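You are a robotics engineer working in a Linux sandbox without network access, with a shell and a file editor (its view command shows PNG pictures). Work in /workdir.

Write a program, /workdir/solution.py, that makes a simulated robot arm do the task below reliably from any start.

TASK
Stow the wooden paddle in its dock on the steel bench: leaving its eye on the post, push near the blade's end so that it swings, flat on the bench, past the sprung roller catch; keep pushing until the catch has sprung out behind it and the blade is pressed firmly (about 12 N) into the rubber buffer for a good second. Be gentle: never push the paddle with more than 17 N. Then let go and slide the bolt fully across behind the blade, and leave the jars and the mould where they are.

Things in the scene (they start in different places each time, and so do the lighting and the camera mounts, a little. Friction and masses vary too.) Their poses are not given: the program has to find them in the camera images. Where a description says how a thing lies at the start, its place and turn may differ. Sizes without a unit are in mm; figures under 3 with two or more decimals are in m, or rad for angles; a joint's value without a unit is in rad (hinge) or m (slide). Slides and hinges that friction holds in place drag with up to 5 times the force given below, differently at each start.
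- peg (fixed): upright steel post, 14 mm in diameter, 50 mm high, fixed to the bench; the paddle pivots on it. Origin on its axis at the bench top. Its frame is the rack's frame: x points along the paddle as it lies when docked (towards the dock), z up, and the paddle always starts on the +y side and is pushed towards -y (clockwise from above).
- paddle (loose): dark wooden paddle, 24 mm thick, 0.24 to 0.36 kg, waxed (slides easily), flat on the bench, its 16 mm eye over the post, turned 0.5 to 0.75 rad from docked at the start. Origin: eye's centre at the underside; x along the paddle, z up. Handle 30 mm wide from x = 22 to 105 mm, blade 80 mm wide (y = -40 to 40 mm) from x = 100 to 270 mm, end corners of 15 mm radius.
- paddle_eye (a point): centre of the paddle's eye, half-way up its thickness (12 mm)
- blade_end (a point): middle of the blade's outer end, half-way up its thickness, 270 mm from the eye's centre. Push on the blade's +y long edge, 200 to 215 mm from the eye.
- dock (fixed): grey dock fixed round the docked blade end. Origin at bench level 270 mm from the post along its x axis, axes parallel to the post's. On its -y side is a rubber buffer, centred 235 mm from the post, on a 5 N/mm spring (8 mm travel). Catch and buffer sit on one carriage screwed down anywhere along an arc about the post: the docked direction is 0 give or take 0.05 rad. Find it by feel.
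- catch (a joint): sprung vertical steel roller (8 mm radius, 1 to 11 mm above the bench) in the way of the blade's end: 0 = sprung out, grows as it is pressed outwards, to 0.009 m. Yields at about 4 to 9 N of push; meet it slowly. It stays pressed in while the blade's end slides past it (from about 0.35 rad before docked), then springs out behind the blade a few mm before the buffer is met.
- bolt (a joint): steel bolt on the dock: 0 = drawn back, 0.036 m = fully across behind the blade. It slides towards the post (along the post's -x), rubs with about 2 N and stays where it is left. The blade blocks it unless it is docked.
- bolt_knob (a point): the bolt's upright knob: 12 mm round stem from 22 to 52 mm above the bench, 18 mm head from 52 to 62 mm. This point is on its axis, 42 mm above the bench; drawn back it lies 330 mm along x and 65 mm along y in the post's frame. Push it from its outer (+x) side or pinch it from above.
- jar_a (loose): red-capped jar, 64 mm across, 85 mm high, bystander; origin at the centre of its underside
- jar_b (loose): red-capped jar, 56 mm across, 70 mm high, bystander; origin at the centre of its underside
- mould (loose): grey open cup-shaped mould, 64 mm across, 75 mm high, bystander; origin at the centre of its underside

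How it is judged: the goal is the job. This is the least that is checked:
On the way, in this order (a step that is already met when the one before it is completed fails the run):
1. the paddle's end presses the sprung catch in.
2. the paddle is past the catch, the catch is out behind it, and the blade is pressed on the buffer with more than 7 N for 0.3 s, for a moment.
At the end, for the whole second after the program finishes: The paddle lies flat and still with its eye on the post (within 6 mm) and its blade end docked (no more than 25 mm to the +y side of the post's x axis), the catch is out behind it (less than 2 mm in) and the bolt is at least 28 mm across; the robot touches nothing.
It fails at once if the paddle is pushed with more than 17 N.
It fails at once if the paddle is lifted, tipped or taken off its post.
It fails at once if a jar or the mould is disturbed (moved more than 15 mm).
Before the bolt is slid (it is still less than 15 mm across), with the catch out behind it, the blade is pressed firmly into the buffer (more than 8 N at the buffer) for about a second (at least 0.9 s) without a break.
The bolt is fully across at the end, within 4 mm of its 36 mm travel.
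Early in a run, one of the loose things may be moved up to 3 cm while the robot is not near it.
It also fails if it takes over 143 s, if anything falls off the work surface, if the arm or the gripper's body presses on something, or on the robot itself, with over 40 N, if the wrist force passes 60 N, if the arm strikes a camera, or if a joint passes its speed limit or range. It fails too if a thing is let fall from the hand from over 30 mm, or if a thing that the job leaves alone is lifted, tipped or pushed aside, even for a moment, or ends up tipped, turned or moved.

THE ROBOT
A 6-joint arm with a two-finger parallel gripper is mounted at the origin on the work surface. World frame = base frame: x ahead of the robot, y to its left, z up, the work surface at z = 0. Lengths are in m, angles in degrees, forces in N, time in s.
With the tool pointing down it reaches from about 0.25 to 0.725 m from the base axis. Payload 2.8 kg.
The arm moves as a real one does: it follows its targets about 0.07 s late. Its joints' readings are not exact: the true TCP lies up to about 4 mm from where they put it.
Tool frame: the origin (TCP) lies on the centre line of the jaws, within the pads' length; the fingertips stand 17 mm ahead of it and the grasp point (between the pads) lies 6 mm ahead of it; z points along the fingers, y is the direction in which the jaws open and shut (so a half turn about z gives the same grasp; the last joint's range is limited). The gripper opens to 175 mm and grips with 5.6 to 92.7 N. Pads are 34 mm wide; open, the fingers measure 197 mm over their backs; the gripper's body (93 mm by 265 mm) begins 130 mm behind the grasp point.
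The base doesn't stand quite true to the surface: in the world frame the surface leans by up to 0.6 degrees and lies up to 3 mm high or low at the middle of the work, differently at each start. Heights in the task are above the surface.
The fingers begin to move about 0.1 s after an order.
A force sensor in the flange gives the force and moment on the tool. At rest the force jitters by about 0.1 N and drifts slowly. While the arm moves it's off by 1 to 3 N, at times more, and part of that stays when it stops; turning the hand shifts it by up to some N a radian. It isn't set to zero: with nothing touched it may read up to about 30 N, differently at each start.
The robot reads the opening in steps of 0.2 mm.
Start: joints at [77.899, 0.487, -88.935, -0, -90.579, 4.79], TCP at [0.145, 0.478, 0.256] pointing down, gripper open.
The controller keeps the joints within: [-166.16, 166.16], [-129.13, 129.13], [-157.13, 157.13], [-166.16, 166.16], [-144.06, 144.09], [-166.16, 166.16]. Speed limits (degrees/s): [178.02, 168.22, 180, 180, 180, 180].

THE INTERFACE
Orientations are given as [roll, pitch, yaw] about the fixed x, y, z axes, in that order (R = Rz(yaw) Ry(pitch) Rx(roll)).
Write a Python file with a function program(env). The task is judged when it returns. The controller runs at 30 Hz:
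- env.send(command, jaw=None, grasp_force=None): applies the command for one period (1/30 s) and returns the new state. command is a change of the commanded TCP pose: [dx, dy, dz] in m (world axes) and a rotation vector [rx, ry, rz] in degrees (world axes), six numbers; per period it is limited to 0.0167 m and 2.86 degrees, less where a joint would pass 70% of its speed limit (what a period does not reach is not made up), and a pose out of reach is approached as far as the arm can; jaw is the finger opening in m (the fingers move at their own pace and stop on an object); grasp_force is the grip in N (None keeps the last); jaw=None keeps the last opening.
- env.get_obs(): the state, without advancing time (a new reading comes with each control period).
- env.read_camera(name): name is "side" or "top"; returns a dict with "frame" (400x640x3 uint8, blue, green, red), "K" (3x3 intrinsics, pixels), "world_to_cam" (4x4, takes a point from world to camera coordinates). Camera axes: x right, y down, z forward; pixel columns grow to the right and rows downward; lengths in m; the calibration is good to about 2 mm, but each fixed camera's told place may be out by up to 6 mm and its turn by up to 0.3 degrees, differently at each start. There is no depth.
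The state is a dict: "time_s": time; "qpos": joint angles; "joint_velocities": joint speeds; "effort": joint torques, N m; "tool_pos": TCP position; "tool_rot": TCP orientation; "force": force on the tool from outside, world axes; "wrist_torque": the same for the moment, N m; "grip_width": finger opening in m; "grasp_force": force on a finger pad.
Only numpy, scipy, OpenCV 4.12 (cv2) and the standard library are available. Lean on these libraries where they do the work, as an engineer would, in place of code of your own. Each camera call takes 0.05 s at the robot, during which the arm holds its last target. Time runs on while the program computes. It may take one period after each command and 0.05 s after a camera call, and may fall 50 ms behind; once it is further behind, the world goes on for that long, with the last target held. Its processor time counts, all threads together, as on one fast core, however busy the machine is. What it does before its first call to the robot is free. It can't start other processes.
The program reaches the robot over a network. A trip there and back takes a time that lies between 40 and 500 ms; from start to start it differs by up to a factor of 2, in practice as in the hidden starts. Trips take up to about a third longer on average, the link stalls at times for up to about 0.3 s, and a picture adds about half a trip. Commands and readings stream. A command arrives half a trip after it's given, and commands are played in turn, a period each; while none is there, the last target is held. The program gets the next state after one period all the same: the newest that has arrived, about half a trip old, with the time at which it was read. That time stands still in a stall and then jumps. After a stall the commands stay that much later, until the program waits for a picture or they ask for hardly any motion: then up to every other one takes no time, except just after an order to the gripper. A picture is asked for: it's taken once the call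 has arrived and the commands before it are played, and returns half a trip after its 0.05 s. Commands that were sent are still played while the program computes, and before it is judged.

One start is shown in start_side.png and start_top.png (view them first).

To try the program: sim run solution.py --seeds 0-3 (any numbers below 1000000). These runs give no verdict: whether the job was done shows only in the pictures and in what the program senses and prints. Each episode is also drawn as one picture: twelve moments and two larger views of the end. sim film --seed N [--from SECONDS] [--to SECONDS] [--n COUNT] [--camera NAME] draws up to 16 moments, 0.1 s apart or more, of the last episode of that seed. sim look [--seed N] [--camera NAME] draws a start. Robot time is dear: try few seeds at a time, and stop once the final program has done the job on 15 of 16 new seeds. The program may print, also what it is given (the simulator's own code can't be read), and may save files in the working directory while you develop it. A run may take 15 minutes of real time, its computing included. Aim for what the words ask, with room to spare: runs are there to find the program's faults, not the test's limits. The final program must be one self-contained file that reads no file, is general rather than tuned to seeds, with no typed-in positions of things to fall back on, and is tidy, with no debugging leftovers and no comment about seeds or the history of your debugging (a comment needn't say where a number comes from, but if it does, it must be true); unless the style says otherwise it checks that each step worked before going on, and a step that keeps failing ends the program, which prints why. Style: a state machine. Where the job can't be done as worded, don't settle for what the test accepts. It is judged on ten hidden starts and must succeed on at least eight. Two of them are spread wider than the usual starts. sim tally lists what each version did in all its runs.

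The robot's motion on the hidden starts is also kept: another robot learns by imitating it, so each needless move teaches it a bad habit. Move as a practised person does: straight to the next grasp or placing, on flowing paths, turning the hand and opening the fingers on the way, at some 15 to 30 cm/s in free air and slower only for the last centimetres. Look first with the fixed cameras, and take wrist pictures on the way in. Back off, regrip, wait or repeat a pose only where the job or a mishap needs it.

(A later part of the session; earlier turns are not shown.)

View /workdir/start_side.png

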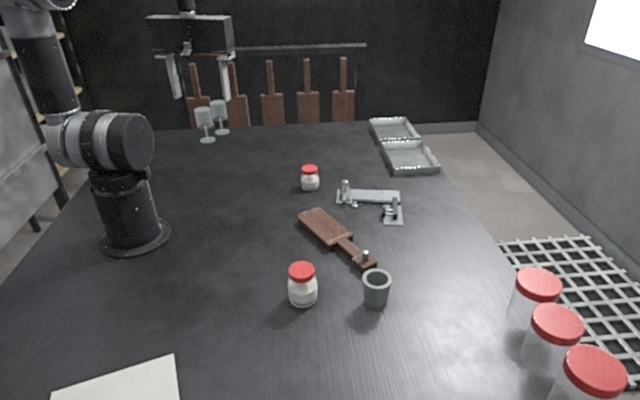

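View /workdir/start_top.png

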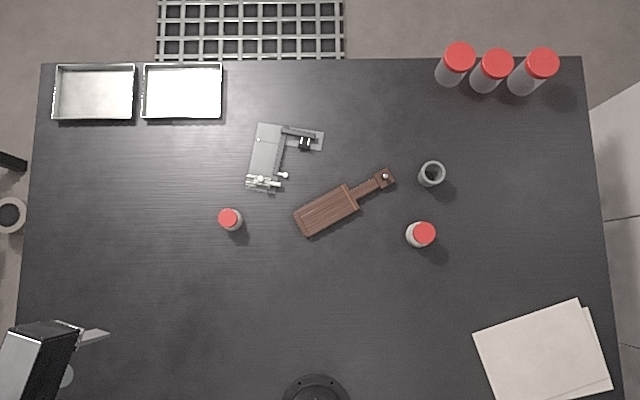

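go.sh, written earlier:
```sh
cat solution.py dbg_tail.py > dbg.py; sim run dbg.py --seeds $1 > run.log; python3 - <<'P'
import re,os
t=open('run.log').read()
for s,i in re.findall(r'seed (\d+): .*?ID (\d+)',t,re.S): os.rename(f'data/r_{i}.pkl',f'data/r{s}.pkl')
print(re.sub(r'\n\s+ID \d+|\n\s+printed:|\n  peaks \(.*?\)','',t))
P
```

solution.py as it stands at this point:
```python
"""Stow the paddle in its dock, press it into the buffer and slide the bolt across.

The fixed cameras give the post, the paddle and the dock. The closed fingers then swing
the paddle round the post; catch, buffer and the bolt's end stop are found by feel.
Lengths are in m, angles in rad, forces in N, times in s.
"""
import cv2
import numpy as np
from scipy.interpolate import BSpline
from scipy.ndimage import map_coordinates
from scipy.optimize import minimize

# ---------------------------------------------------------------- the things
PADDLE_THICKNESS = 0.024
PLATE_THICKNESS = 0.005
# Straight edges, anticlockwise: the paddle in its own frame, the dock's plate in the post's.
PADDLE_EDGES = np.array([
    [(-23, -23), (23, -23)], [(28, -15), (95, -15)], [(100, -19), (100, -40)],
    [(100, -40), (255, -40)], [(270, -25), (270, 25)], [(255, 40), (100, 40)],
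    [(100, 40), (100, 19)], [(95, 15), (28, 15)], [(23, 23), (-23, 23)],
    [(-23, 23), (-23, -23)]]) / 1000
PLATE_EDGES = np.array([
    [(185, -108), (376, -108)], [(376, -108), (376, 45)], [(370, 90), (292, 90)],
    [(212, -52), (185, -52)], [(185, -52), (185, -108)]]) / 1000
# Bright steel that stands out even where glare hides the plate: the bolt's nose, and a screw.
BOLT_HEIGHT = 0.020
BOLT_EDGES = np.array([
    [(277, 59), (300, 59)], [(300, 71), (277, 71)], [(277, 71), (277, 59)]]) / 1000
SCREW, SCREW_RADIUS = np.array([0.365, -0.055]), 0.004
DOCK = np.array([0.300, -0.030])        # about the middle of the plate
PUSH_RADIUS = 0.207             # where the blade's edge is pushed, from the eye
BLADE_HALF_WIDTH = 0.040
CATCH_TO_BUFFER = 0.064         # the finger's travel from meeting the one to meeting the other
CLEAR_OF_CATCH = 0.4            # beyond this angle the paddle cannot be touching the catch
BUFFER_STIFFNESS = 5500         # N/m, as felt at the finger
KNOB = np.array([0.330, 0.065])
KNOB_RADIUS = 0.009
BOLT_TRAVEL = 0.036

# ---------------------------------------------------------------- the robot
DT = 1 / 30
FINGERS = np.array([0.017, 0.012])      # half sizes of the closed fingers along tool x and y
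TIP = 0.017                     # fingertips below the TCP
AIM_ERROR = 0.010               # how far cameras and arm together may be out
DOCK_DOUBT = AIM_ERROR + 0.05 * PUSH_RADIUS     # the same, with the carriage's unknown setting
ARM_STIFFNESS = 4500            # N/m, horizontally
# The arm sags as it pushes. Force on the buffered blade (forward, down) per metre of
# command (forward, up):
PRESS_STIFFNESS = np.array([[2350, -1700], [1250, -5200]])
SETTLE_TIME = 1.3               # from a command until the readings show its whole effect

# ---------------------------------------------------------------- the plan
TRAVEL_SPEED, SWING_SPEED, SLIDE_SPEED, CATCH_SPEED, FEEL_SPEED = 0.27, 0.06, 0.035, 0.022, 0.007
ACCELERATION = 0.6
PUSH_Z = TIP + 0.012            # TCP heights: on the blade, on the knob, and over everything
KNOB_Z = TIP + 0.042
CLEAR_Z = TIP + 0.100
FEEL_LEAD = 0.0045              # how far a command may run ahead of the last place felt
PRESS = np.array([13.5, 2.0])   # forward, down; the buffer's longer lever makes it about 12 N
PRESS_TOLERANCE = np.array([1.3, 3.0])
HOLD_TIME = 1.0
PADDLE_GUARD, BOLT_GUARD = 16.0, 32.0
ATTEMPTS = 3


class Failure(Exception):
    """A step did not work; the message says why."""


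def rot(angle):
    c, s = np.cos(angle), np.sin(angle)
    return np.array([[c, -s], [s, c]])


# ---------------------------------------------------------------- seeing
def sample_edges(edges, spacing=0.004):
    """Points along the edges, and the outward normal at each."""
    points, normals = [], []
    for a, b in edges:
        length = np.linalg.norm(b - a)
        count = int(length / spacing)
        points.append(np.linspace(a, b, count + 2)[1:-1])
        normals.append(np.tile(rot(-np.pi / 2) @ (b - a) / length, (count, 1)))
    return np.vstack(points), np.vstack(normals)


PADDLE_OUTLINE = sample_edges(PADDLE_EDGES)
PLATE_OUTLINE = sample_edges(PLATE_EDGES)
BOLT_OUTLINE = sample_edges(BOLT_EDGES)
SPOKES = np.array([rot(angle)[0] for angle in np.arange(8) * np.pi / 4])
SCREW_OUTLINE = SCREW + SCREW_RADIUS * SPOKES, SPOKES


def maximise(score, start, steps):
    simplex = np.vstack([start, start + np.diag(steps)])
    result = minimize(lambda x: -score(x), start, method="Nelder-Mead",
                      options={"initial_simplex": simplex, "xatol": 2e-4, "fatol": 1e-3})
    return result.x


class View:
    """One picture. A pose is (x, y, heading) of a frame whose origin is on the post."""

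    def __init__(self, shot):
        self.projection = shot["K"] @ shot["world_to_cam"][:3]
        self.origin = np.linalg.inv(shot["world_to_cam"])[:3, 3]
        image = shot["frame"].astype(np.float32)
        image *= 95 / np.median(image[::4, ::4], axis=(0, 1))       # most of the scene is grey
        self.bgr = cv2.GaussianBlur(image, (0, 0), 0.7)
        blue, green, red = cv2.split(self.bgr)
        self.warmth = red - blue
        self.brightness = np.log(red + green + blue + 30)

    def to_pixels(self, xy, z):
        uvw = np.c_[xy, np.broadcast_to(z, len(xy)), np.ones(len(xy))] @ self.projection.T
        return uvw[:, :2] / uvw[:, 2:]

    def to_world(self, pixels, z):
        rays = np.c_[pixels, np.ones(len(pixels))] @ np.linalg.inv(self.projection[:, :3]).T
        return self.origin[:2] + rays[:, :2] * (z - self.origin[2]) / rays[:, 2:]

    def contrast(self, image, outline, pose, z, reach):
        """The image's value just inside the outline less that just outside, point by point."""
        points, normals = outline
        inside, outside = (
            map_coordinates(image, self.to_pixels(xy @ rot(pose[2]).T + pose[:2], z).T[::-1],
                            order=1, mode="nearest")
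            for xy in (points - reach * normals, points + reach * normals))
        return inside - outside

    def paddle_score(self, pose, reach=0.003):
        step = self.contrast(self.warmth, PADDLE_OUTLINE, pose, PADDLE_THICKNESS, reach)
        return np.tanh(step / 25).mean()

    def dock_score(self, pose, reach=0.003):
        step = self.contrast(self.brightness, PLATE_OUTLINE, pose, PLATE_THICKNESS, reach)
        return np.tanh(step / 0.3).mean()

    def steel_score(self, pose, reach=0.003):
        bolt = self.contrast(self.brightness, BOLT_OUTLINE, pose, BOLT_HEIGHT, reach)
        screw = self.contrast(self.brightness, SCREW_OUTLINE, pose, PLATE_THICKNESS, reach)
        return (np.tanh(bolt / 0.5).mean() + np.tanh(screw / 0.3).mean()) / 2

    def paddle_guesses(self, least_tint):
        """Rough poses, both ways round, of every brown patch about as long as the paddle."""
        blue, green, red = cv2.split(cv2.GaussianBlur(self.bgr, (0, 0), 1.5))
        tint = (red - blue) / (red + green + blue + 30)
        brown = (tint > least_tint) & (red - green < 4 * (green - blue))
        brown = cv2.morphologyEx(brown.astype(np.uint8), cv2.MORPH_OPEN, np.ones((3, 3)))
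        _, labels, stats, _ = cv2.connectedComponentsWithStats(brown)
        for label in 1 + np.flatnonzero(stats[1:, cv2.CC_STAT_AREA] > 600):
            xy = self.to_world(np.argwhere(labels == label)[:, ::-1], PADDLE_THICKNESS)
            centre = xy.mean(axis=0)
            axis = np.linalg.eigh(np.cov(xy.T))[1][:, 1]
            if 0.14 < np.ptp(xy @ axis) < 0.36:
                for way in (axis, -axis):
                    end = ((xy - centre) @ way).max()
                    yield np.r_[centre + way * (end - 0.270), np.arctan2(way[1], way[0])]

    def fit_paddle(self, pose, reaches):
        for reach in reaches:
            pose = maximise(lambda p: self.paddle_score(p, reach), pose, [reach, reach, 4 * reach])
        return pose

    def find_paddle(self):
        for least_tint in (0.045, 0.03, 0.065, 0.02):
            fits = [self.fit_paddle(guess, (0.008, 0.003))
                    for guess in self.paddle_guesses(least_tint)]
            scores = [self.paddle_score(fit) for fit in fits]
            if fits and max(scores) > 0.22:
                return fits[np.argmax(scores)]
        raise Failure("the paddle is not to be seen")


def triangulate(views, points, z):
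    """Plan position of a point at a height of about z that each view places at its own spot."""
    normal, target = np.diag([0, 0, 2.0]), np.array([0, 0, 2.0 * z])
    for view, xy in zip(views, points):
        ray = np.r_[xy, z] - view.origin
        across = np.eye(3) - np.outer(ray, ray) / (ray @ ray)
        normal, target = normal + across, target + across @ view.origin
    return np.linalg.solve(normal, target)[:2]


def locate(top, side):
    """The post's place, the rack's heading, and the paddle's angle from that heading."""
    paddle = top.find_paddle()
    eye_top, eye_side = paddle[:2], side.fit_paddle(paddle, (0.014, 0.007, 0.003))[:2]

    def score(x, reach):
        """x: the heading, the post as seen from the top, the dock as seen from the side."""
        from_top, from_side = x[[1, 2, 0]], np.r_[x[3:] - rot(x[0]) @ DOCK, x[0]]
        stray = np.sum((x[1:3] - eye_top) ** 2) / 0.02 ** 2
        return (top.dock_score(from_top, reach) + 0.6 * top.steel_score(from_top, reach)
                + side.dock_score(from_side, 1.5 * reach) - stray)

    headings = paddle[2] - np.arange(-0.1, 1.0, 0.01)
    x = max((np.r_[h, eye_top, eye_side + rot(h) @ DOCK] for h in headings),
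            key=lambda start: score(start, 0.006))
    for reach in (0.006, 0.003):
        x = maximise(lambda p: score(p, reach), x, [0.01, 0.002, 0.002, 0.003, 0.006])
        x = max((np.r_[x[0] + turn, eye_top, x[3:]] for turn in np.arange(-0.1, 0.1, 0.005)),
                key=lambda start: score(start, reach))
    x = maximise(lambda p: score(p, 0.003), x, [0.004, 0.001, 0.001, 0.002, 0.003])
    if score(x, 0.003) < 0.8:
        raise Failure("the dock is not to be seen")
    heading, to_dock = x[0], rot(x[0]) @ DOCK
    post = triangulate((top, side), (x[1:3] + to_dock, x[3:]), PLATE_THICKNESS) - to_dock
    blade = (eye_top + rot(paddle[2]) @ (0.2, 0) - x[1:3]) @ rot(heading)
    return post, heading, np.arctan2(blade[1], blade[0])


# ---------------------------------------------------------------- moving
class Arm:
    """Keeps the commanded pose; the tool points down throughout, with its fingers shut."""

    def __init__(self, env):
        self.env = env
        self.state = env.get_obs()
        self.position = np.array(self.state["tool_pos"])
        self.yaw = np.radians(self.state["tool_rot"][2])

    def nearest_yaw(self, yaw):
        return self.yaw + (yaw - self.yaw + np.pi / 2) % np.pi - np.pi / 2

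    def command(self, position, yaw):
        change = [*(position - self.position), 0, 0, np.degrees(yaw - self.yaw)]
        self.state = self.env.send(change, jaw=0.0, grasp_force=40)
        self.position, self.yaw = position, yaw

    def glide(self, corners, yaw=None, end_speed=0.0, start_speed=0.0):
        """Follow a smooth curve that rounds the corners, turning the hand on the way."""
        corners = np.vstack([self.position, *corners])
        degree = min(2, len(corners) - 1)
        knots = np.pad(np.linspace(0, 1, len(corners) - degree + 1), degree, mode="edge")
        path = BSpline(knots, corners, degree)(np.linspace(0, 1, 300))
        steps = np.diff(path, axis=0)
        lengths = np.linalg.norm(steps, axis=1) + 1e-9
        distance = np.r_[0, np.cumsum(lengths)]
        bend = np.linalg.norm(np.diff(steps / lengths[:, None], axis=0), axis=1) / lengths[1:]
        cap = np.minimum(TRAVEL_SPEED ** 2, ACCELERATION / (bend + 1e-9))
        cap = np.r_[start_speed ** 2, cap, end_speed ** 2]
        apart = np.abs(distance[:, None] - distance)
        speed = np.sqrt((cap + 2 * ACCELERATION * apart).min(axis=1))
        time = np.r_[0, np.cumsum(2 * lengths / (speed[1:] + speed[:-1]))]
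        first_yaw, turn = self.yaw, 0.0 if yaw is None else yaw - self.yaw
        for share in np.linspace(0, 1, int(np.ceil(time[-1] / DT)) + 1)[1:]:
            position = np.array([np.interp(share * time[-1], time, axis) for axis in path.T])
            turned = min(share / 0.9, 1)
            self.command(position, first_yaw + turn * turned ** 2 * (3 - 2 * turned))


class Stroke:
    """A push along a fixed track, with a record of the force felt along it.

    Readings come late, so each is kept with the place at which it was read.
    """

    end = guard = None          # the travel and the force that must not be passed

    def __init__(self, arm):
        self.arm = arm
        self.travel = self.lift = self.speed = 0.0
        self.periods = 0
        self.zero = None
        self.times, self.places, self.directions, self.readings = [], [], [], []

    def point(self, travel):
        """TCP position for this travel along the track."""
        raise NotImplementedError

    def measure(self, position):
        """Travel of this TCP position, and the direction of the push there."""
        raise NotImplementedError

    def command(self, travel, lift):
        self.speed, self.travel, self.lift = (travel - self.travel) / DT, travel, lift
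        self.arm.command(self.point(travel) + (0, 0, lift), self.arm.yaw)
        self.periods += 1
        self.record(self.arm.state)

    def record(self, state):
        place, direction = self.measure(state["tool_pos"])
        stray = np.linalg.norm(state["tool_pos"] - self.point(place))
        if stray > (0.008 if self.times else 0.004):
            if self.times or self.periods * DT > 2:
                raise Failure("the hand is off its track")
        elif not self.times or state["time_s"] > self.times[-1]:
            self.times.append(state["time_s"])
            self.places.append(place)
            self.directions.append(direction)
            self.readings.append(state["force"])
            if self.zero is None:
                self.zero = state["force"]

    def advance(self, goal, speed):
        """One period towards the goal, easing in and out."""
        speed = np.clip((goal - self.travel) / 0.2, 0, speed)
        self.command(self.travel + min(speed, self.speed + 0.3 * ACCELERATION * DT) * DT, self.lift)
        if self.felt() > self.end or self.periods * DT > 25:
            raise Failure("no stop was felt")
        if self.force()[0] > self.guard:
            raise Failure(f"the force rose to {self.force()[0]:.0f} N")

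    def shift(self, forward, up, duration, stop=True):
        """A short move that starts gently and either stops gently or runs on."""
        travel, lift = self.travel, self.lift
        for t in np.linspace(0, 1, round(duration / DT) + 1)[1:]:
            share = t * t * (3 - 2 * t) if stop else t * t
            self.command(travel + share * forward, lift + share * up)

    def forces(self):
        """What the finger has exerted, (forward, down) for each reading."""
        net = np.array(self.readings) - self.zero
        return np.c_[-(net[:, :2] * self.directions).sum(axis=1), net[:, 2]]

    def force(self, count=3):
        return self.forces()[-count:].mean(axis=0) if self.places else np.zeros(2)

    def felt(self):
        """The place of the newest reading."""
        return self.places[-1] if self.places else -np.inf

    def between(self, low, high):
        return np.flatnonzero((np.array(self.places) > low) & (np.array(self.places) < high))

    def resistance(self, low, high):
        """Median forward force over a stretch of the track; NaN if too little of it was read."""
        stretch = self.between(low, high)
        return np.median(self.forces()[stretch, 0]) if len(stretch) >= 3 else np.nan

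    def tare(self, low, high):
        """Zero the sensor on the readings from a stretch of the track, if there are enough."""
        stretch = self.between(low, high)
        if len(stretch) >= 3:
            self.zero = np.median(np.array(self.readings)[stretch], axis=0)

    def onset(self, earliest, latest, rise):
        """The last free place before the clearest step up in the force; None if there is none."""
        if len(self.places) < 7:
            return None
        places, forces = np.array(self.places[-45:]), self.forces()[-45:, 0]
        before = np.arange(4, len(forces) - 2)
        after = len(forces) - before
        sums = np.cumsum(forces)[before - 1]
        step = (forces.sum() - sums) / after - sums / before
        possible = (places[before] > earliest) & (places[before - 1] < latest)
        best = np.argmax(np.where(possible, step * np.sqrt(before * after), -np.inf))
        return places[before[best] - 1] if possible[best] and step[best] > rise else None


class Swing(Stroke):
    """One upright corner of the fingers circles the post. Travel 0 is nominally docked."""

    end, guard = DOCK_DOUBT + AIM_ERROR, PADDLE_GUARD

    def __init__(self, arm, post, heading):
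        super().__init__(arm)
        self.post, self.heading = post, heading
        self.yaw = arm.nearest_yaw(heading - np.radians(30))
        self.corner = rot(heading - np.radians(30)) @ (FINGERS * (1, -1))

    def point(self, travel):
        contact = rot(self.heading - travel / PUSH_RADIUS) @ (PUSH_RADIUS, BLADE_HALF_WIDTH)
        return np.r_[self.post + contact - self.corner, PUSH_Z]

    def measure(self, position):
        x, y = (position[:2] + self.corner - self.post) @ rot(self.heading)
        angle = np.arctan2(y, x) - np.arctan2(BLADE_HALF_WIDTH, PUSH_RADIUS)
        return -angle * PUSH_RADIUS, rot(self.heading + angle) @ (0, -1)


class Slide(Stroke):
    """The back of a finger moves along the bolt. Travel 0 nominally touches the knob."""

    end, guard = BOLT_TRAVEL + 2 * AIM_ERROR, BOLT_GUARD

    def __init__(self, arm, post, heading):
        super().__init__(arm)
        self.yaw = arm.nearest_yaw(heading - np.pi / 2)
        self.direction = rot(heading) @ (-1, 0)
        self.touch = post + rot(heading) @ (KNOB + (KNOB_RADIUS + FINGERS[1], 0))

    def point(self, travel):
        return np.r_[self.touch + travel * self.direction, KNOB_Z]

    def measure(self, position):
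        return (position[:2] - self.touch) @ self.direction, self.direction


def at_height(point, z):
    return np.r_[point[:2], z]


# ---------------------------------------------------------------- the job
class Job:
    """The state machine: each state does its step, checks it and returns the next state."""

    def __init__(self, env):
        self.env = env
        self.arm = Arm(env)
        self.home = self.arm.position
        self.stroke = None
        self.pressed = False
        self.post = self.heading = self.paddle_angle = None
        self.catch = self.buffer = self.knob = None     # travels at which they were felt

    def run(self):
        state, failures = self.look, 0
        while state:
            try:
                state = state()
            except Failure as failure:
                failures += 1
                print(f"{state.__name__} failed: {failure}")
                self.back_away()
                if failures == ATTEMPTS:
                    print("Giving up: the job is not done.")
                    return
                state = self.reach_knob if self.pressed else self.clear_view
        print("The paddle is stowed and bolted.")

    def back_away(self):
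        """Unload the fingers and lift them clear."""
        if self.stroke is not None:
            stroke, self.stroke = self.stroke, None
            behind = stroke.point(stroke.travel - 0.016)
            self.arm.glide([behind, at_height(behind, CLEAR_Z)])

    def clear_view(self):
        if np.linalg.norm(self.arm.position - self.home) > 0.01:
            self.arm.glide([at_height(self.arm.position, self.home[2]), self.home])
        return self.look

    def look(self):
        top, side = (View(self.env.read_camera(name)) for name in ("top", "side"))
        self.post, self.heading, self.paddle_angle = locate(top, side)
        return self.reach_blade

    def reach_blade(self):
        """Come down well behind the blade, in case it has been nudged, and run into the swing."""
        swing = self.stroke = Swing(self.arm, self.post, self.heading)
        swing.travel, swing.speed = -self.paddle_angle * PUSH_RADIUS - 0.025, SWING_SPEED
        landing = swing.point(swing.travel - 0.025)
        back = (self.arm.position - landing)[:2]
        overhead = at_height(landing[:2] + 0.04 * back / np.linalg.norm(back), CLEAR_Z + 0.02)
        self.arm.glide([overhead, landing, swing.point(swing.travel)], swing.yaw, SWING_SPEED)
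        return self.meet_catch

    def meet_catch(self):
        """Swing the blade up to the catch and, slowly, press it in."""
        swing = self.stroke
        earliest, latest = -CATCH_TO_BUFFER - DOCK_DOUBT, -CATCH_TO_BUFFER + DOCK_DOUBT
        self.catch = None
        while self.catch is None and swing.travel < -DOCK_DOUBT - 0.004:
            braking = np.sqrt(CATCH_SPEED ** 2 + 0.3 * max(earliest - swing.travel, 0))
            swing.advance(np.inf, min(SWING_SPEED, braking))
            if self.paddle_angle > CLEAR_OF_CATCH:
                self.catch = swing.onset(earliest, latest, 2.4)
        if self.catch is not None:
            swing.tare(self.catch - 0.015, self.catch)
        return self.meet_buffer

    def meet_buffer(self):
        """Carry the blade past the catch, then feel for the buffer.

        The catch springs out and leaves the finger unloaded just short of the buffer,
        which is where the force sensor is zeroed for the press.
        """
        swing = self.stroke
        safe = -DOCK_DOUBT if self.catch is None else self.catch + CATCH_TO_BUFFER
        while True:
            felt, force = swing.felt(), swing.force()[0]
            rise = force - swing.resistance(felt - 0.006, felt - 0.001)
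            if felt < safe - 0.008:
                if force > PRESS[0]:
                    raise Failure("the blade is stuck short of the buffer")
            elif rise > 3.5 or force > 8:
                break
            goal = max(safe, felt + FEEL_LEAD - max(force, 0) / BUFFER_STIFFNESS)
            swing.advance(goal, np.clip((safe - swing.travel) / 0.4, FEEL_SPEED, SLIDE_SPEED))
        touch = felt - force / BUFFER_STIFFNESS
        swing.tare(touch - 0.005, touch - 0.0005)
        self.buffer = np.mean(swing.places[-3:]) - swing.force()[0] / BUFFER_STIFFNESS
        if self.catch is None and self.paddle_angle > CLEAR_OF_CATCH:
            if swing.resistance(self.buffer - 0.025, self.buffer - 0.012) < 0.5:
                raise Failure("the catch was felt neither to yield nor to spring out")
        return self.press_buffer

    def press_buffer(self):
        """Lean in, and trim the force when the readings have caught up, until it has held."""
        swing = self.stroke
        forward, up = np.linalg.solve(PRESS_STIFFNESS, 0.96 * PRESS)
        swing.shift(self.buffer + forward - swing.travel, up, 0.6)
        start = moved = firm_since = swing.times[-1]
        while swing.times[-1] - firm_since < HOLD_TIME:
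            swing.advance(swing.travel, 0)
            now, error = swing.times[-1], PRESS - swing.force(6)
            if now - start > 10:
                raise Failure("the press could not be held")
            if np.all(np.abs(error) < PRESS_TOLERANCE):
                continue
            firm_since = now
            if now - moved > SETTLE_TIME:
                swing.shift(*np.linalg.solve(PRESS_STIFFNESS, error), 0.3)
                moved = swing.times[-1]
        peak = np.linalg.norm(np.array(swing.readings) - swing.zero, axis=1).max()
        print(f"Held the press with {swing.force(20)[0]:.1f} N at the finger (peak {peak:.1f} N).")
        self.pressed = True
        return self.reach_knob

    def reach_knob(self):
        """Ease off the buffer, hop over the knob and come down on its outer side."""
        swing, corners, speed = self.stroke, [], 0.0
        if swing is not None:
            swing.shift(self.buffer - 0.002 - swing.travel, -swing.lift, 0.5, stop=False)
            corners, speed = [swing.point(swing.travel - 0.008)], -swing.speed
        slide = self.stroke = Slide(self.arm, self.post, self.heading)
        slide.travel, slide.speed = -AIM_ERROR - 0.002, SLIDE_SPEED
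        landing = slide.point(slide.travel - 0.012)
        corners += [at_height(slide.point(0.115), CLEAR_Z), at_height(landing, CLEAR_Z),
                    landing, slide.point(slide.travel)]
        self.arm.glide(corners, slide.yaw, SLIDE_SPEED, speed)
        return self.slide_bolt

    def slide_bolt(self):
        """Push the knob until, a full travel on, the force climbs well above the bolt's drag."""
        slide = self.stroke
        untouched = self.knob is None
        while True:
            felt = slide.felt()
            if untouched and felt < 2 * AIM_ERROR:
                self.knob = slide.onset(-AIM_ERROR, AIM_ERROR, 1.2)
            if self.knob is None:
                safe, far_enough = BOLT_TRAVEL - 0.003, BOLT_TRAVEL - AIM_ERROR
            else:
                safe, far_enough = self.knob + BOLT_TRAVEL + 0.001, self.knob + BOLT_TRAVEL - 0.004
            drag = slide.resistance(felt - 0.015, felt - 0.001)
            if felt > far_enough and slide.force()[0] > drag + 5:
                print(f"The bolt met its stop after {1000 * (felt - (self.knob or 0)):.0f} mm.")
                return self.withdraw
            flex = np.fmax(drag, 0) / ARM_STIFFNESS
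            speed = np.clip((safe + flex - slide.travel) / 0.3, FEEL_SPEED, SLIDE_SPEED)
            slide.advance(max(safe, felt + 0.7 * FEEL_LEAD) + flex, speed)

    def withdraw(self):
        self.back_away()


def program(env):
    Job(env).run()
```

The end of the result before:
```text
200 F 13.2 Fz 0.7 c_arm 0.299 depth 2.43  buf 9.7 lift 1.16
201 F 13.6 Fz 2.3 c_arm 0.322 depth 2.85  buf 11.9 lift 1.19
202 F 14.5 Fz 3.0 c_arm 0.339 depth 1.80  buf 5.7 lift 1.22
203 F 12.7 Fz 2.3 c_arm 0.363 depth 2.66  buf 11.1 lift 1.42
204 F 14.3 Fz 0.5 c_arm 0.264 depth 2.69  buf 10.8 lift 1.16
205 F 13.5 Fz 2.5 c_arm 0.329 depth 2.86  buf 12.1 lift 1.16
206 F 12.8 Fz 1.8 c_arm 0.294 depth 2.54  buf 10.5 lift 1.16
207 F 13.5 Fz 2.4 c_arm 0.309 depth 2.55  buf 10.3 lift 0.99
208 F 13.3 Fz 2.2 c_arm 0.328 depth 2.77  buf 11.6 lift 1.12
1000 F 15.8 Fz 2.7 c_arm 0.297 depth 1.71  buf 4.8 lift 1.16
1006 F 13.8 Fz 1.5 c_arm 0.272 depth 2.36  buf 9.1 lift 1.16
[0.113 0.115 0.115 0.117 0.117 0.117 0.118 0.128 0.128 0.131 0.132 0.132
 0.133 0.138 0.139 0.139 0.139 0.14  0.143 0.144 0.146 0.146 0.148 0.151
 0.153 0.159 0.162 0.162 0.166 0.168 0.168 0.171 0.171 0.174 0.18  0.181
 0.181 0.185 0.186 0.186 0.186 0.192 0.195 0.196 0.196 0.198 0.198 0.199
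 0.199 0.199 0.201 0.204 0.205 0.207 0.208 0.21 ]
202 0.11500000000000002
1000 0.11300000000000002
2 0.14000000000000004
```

```bash
cd /workdir; python3 - <<'E'
s=open('solution.py').read()
def rep(a,b):
    global s
    assert a in s,a
    s=s.replace(a,b)
def cut(a,b,new):
    global s
    i=s.index(a);j=s.index(b,i); s=s[:i]+new+s[j:]
rep("SETTLE_TIME =","""# Give under such a push, in m/N: what the joints' readings show of it, and what they do not.
SEEN_GIVE, UNSEEN_GIVE = 0.29e-3, 0.055e-3
SETTLE_TIME =""")
rep("HOLD_TIME =","LEAN_LIMIT = 14.0               # the force if the lean ends on something rigid\nHOLD_TIME =")
cut("    def press_buffer","    def reach_knob",'''    def lean_goal(self, forward):
        """The command for the press, held back so that even a rigid stop is met gently.

        With the carriage at the far end of its arc, the blade reaches the dock's plate
        before the buffer is fully pressed.
        """
        swing = self.stroke
        lead = LEAN_LIMIT * SEEN_GIVE + (LEAN_LIMIT - swing.force()[0]) * UNSEEN_GIVE
        return min(self.buffer + forward, np.mean(swing.places[-3:]) + lead)

    def press_buffer(self):
        """Lean in, and trim the force when the readings have caught up, until it has held."""
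        swing = self.stroke
        forward, up = np.linalg.solve(PRESS_STIFFNESS, 0.98 * PRESS)
        swing.shift(self.lean_goal(forward) - swing.travel, up, 0.4)
        start = moved = firm_since = swing.times[-1]
        trimmed = False
        while swing.times[-1] - firm_since < HOLD_TIME:
            swing.advance(swing.travel if trimmed else self.lean_goal(forward), FEEL_SPEED)
            now, error = swing.times[-1], PRESS - swing.force(6)
            if now - start > 12:
                raise Failure("the press could not be held")
            if swing.speed > 0.0008:
                moved = now
            if np.all(np.abs(error) < PRESS_TOLERANCE):
                continue
            firm_since = now
            if now - moved > SETTLE_TIME:
                swing.shift(*np.linalg.solve(PRESS_STIFFNESS, error), 0.3)
                moved, trimmed = swing.times[-1], True
        force = swing.force(20)[0]
        peak = np.linalg.norm(np.array(swing.readings) - swing.zero, axis=1).max()
        self.squeeze = (swing.felt() - self.buffer - force * UNSEEN_GIVE) * BUFFER_RADIUS / PUSH_RADIUS
        print(f"Held {force:.1f} N at the finger (peak {peak:.1f} N); "
              f"the buffer gave about {1000 * self.squeeze:.1f} mm.")
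        return self.reach_knob

''')
rep("        self.pressed = False\n","        self.squeeze = None     # how far the buffer gave, once the press has been held\n")
rep("self.reach_knob if self.pressed else self.clear_view","self.clear_view if self.squeeze is None else self.reach_knob")
rep('''        print("The paddle is stowed and bolted.")
''','''        print("The paddle is stowed and bolted.")
        if self.squeeze < FIRM_SQUEEZE:
            print("But the buffer was not firmly pressed: something rigid stopped the blade first.")
''')
rep("BUFFER_STIFFNESS = 5500 ","BUFFER_RADIUS = 0.235\nFIRM_SQUEEZE = 0.0016           # the buffer's spring at 8 N\nBUFFER_STIFFNESS = 5500 ")
rep("""        self.squeeze = (swing.felt() - self.buffer - force * UNSEEN_GIVE) * BUFFER_RADIUS / PUSH_RADIUS
""","""        depth = swing.felt() - self.buffer - force * UNSEEN_GIVE
        self.squeeze = depth * BUFFER_RADIUS / PUSH_RADIUS
""")
open('solution.py','w').write(s)
E
awk 'length>100' solution.py; bash go.sh 1000,203,204,205 | grep -v drawn; python3 an.py 1000,203,204,205 | sed 's/dict_values//;s/np.float64//g'
```

View /workdir/pics/z.png

```text
seed 1000: ran (23.32 s, 0.12 s of it while the program computed): {'wrist_N': 16.93, 'joint_speed': 0.44}
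    Held 13.6 N at the finger (peak 14.1 N); the buffer gave about 0.9 mm.
    The bolt met its stop after 36 mm.
    The paddle is stowed and bolted.
    But the buffer was not firmly pressed: something rigid stopped the blade first.
seed 203: ran (26.6 s, 0.16 s of it while the program computed): {'wrist_N': 17.36, 'joint_speed': 0.45}
    Held 13.2 N at the finger (peak 13.9 N); the buffer gave about 2.6 mm.
    The bolt met its stop after 37 mm.
    The paddle is stowed and bolted.
seed 204: ran (19.97 s, 0.12 s of it while the program computed): {'wrist_N': 17.91, 'joint_speed': 0.45}
    Held 13.6 N at the finger (peak 14.7 N); the buffer gave about 2.1 mm.
    The bolt met its stop after 34 mm.
    The paddle is stowed and bolted.
seed 205: ran (25.45 s, 0.14 s of it while the program computed): {'wrist_N': 16.1, 'joint_speed': 0.47}
    Held 13.4 N at the finger (peak 14.5 N); the buffer gave about 2.4 mm.
    The bolt met its stop after 33 mm.
    The paddle is stowed and bolted.
4 run

1000 catch -54.1 gap 66.9 pk 5.7| hold 2.13s Fn 13.6 Fz 1.0 max|F| 14.0 depth 1.8 after -0.2| knob 0.8 stop 37.0 Fb 17.1 | t 18.9 ([(2.7), (3.4), (3.8), (1.8), (2.2), (2.8), (0.7), (1.0)])
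203 catch -60.9 gap 68.5 pk 6.6| hold 3.12s Fn 12.6 Fz 2.0 max|F| 13.8 depth 2.7 after -0.6| knob 6.7 stop 43.5 Fb 16.8 | t 22.2 ([(3.2), (2.8), (4.3), (3.9), (2.2), (3.6), (0.7), (1.0)])
204 catch -62.8 gap 64.0 pk 5.5| hold 1.81s Fn 13.6 Fz 0.1 max|F| 14.5 depth 2.7 after -0.4| knob 0.3 stop 34.8 Fb 16.9 | t 16.3 ([(2.7), (2.5), (2.9), (2.0), (2.2), (2.2), (0.7), (1.0)])
205 catch -68.3 gap 66.5 pk 5.3| hold 3.42s Fn 13.0 Fz 2.3 max|F| 14.1 depth 2.9 after 0.2| knob 6.7 stop 40.2 Fb 16.6 | t 21.3 ([(3.5), (2.9), (3.5), (4.3), (2.2), (2.7), (0.7), (1.0)])
```

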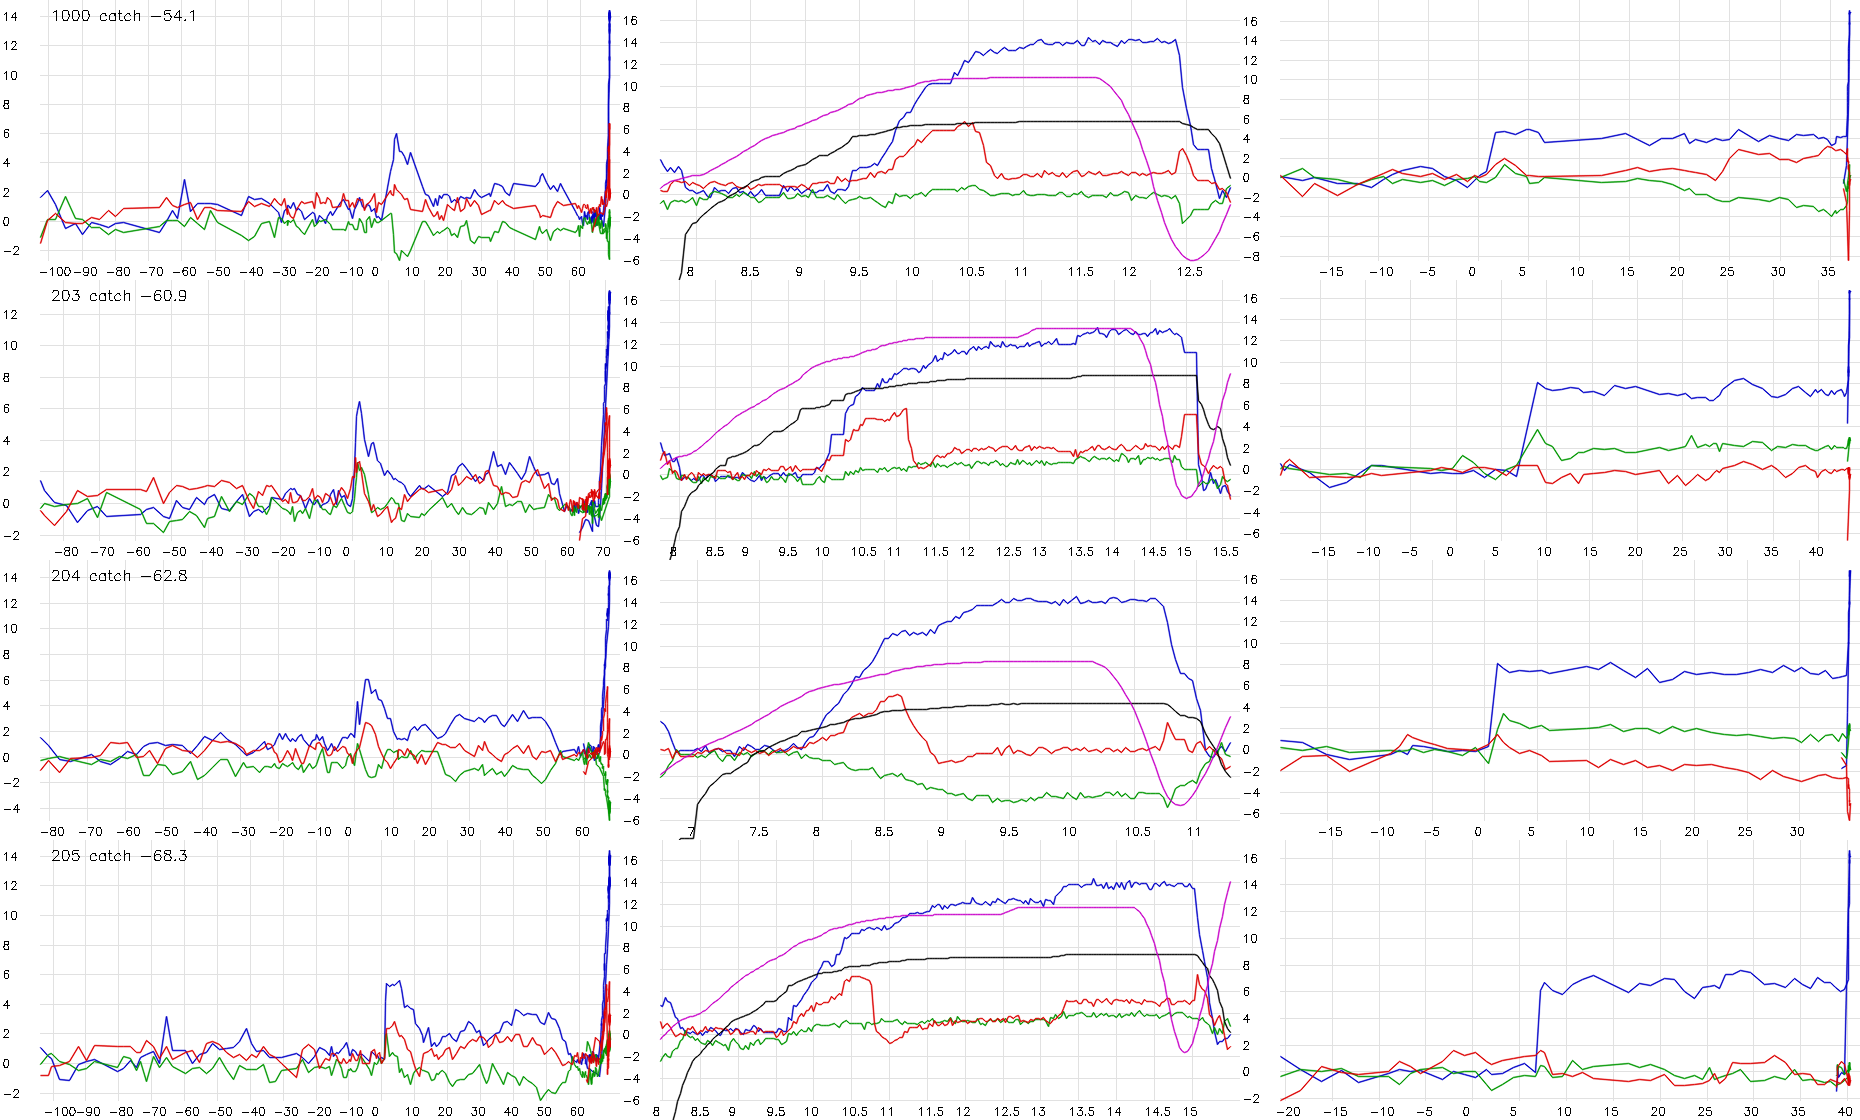

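```bash
cd /workdir; sed -i 's/self.knob + BOLT_TRAVEL - 0.004/self.knob + BOLT_TRAVEL - 0.005/' solution.py
sim run solution.py --seeds 2000-2007 > f1.log; sim run solution.py --seeds 2008-2015 > f2.log; cat f1.log f2.log | sed 's/  peaks (.*limit)://' | grep -v "printed\|drawn"
python3 - <<'E'
import cv2,re,numpy as np
fs=re.findall(r'picture: (\S+)',open('f1.log').read()+open('f2.log').read())
ims=[cv2.imread(f)[675:] for f in fs]
ims=[cv2.resize(np.hstack([i[110:290,150:480],i[150:330,820:1060]]),None,fx=1.1,fy=1.1) for i in ims]; ims+=[ims[0]*0]*2
cv2.imwrite('pics/z.png',np.vstack([np.hstack(ims[i:i+3]) for i in range(0,18,3)]))
E
```

View /workdir/pics/z.png

```text
seed 2000: ran (22.53 s, 0.14 s of it while the program computed)
 {'wrist_N': 14.06, 'joint_speed': 0.47}
    Held 13.5 N at the finger (peak 14.1 N); the buffer gave about 2.3 mm.
    The bolt met its stop after 35 mm.
    The paddle is stowed and bolted.
seed 2001: ran (21.07 s, 0.14 s of it while the program computed)
 {'wrist_N': 19.64, 'joint_speed': 0.48}
    Held 13.5 N at the finger (peak 14.0 N); the buffer gave about 2.4 mm.
    The bolt met its stop after 34 mm.
    The paddle is stowed and bolted.
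seed 2002: ran (22.12 s, 0.12 s of it while the program computed)
 {'wrist_N': 15.45, 'joint_speed': 0.46}
    Held 12.7 N at the finger (peak 13.7 N); the buffer gave about 2.4 mm.
    The bolt met its stop after 37 mm.
    The paddle is stowed and bolted.
seed 2003: ran (19.72 s, 0.17 s of it while the program computed)
 {'wrist_N': 17.06, 'joint_speed': 0.47}
    Held 12.5 N at the finger (peak 13.0 N); the buffer gave about 2.2 mm.
    The bolt met its stop after 35 mm.
    The paddle is stowed and bolted.
seed 2004: ran (20.51 s, 0.13 s of it while the program computed)
 {'wrist_N': 19.26, 'joint_speed': 0.46}
    Held 13.1 N at the finger (peak 13.7 N); the buffer gave about 2.0 mm.
    The bolt met its stop after 36 mm.
    The paddle is stowed and bolted.
seed 2005: ran (22.7 s, 0.16 s of it while the program computed)
 {'wrist_N': 15.33, 'joint_speed': 0.47}
    Held 13.3 N at the finger (peak 14.2 N); the buffer gave about 2.5 mm.
    The bolt met its stop after 36 mm.
    The paddle is stowed and bolted.
seed 2006: ran (18.55 s, 0.12 s of it while the program computed)
 {'wrist_N': 19.09, 'joint_speed': 0.44}
    Held 13.1 N at the finger (peak 13.7 N); the buffer gave about 2.3 mm.
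    The bolt met its stop after 36 mm.
    The paddle is stowed and bolted.
seed 2007: ran (19.36 s, 0.15 s of it while the program computed)
 {'wrist_N': 19.81, 'joint_speed': 0.46}
    Held 12.5 N at the finger (peak 13.0 N); the buffer gave about 2.1 mm.
    The bolt met its stop after 37 mm.
    The paddle is stowed and bolted.
8 run
seed 2008: ran (18.87 s, 0.17 s of it while the program computed)
 {'wrist_N': 15.95, 'joint_speed': 0.46}
    Held 14.0 N at the finger (peak 14.9 N); the buffer gave about 2.1 mm.
    The bolt met its stop after 35 mm.
    The paddle is stowed and bolted.
seed 2009: ran (20.25 s, 0.12 s of it while the program computed)
 {'wrist_N': 15.9, 'joint_speed': 0.45}
    Held 12.4 N at the finger (peak 13.0 N); the buffer gave about 2.1 mm.
    The bolt met its stop after 35 mm.
    The paddle is stowed and bolted.
seed 2010: ran (23.31 s, 0.13 s of it while the program computed)
 {'wrist_N': 20.87, 'joint_speed': 0.49}
    Held 13.4 N at the finger (peak 14.0 N); the buffer gave about 2.3 mm.
    The bolt met its stop after 36 mm.
    The paddle is stowed and bolted.
seed 2011: ran (20.47 s, 0.15 s of it while the program computed)
 {'wrist_N': 15.65, 'joint_speed': 0.45}
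    Held 13.4 N at the finger (peak 14.1 N); the buffer gave about 2.2 mm.
    The bolt met its stop after 36 mm.
    The paddle is stowed and bolted.
seed 2012: ran (18.86 s, 0.1 s of it while the program computed)
 {'wrist_N': 13.01, 'joint_speed': 0.45}
    Held 13.4 N at the finger (peak 13.8 N); the buffer gave about 2.2 mm.
    The bolt met its stop after 34 mm.
    The paddle is stowed and bolted.
seed 2013: ran (22.12 s, 0.14 s of it while the program computed)
 {'wrist_N': 18.49, 'joint_speed': 0.5}
    Held 13.5 N at the finger (peak 14.3 N); the buffer gave about 2.4 mm.
    The bolt met its stop after 36 mm.
    The paddle is stowed and bolted.
seed 2014: ran (22.29 s, 0.12 s of it while the program computed)
 {'wrist_N': 16.27, 'joint_speed': 0.46}
    Held 13.7 N at the finger (peak 14.2 N); the buffer gave about 2.3 mm.
    The bolt met its stop after 35 mm.
    The paddle is stowed and bolted.
seed 2015: ran (21.88 s, 0.17 s of it while the program computed)
 {'wrist_N': 20.57, 'joint_speed': 0.47}
    Held 13.5 N at the finger (peak 14.2 N); the buffer gave about 2.4 mm.
    The bolt met its stop after 34 mm.
    The paddle is stowed and bolted.
8 run
```

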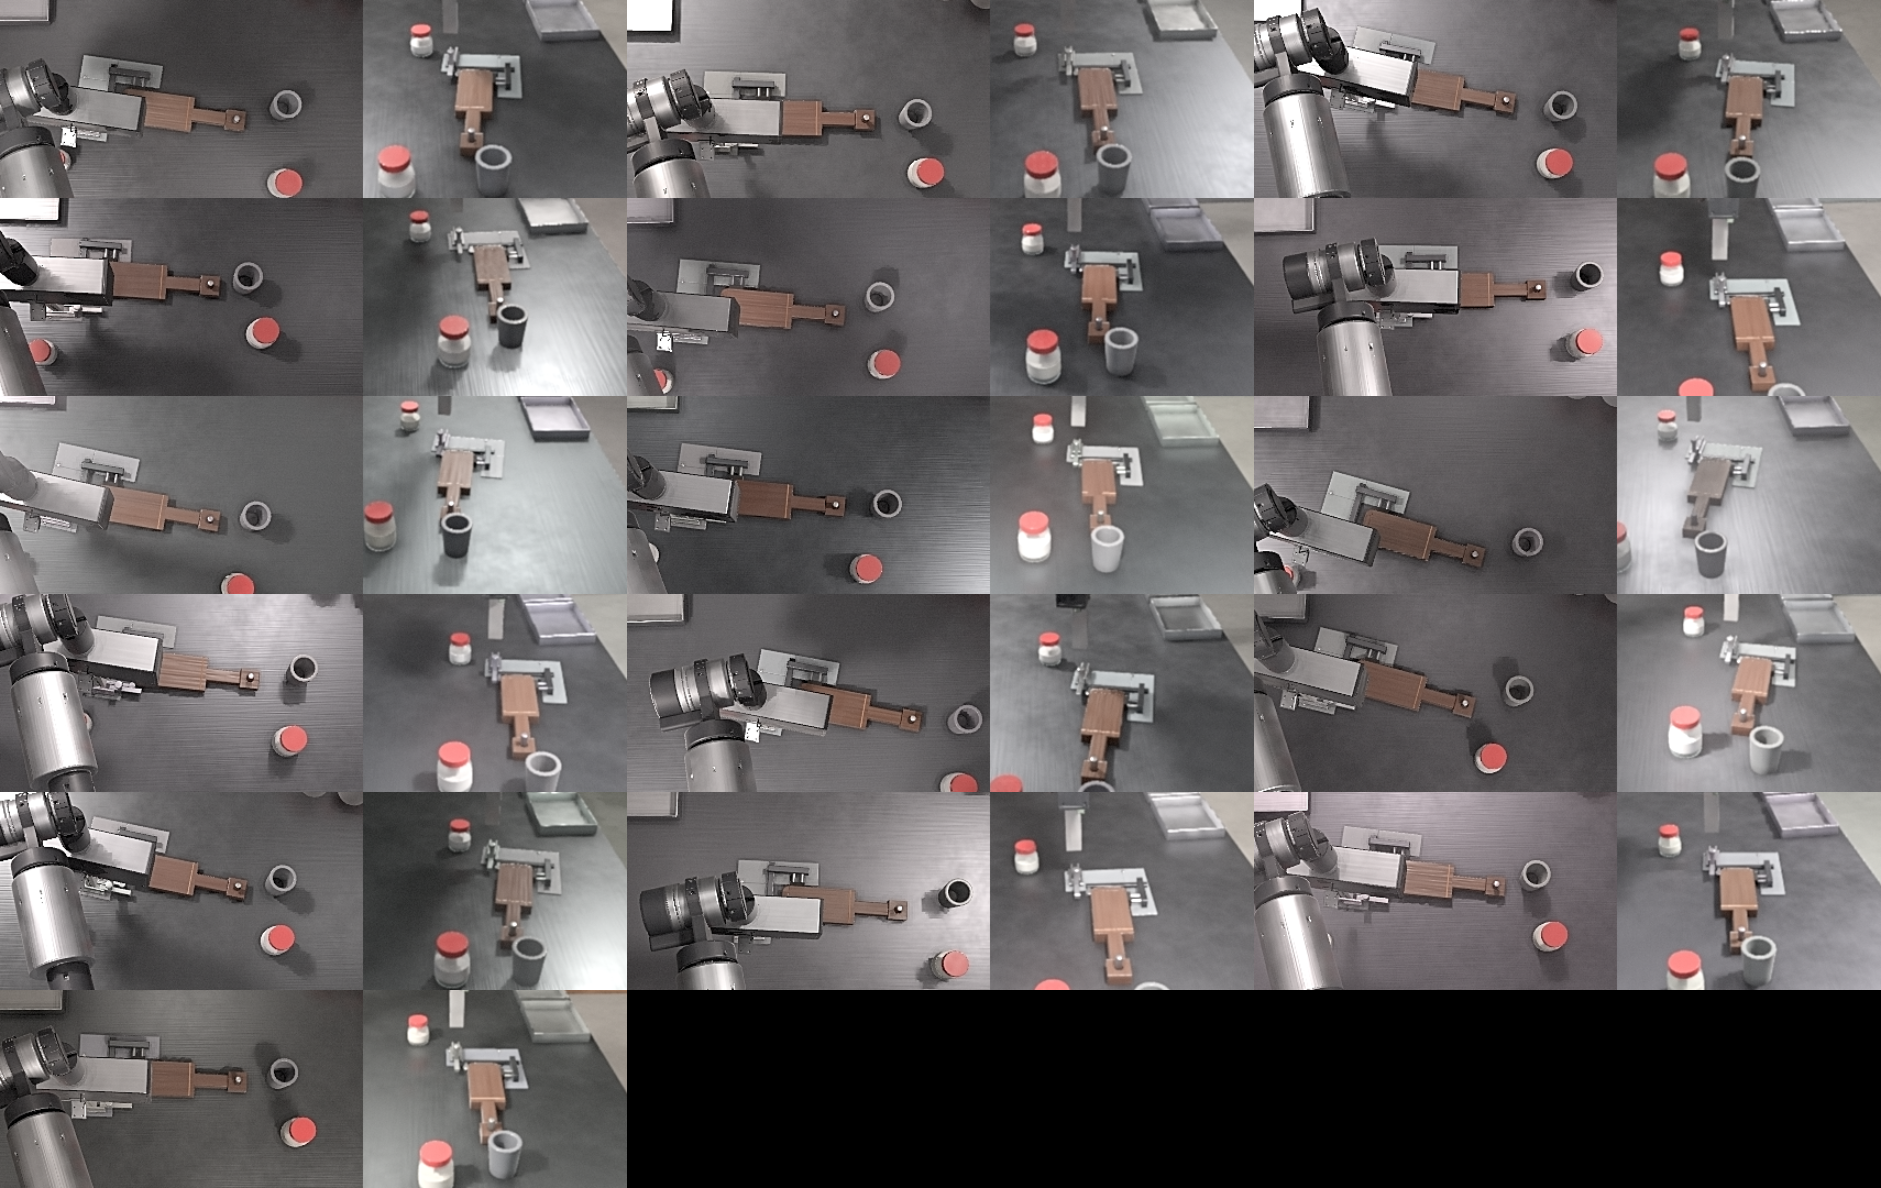

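```bash
cd /workdir; python3 - <<'E'
import cv2,re,numpy as np
fs=re.findall(r'picture: (\S+)',open('f1.log').read()+open('f2.log').read())
def caps(i):
    b,g,r=cv2.split(i.astype(float)); m=((r>1.35*g)&(r>150)&(abs(g-b)<18)).astype(np.uint8)
    n,l,st,c=cv2.connectedComponentsWithStats(m); return c[1:][(st[1:,4]>10)&(c[1:,0]<215)]
for f in fs:
    im=cv2.imread(f); a,b=caps(im[:225,:300]),caps(im[450:675,900:])
    print(f[-8:-4],[round(float(np.linalg.norm(b-x,axis=1).min()),2) for x in a])
E
sim tally | tail -25; python3 -m py_compile solution.py && grep -n "seed\|DBG\|open(" solution.py; wc -l solution.py
```

```text
2000 [0.16, 0.23]
2001 [0.0, 0.05]
2002 [0.2, 0.0]
2003 [0.38, 0.16]
2004 [1.72, 0.24]
2005 [0.31, 0.18]
2006 [48.68, 0.17]
2007 [0.0, 0.05]
2008 [0.44]
2009 [0.42, 0.2]
2010 [0.33, 0.02]
2011 [0.05, 0.24]
2012 [0.17, 0.06]
2013 [0.4, 0.03]
2014 [0.33, 0.4]
2015 [0.24, 0.13]
versions 1-5: 66 runs
version 6, dbg.py: 4 runs, on seeds 0-3; peak wrist force 16 N, highest fall 0 mm, largest shift of a thing to be left alone 0 mm
version 7, t4.py: 1 runs, on seeds 2; peak wrist force 16 N, highest fall 0 mm, largest shift of a thing to be left alone 0 mm
version 8, dbg.py: 4 runs, on seeds 0,4-6; peak wrist force 18 N, highest fall 0 mm, largest shift of a thing to be left alone 0 mm
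version 9, dbg.py: 6 runs, on seeds 200-205; peak wrist force 17 N, highest fall 0 mm, largest shift of a thing to be left alone 0 mm
version 10, dbg.py: 5 runs, on seeds 200,204,206-208; peak wrist force 18 N, highest fall 0 mm, largest shift of a thing to be left alone 0 mm
version 11, t5.py: 1 runs, on seeds 3; peak wrist force 4 N, highest fall 0 mm, largest shift of a thing to be left alone 0 mm
version 12, t6.py: 1 runs, on seeds 5; peak wrist force 16 N, highest fall 0 mm, largest shift of a thing to be left alone 0 mm
version 13, t7.py: 1 runs, on seeds 6; peak wrist force 17 N, highest fall 0 mm, largest shift of a thing to be left alone 0 mm
version 14, solution.py: 8 runs, on seeds 1000-1007; peak wrist force 22 N, highest fall 0 mm, largest shift of a thing to be left alone 0 mm
version 15, dbg.py: 2 runs, on seeds 1000,1006; peak wrist force 17 N, highest fall 0 mm, largest shift of a thing to be left alone 0 mm
version 16, dbg.py: 4 runs, on seeds 203-205,1000; peak wrist force 18 N, highest fall 0 mm, largest shift of a thing to be left alone 0 mm
version 17, solution.py as it stands: 16 runs, on seeds 2000-2015; peak wrist force 21 N, highest fall 0 mm, largest shift of a thing to be left alone 0 mm
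574 solution.py
```

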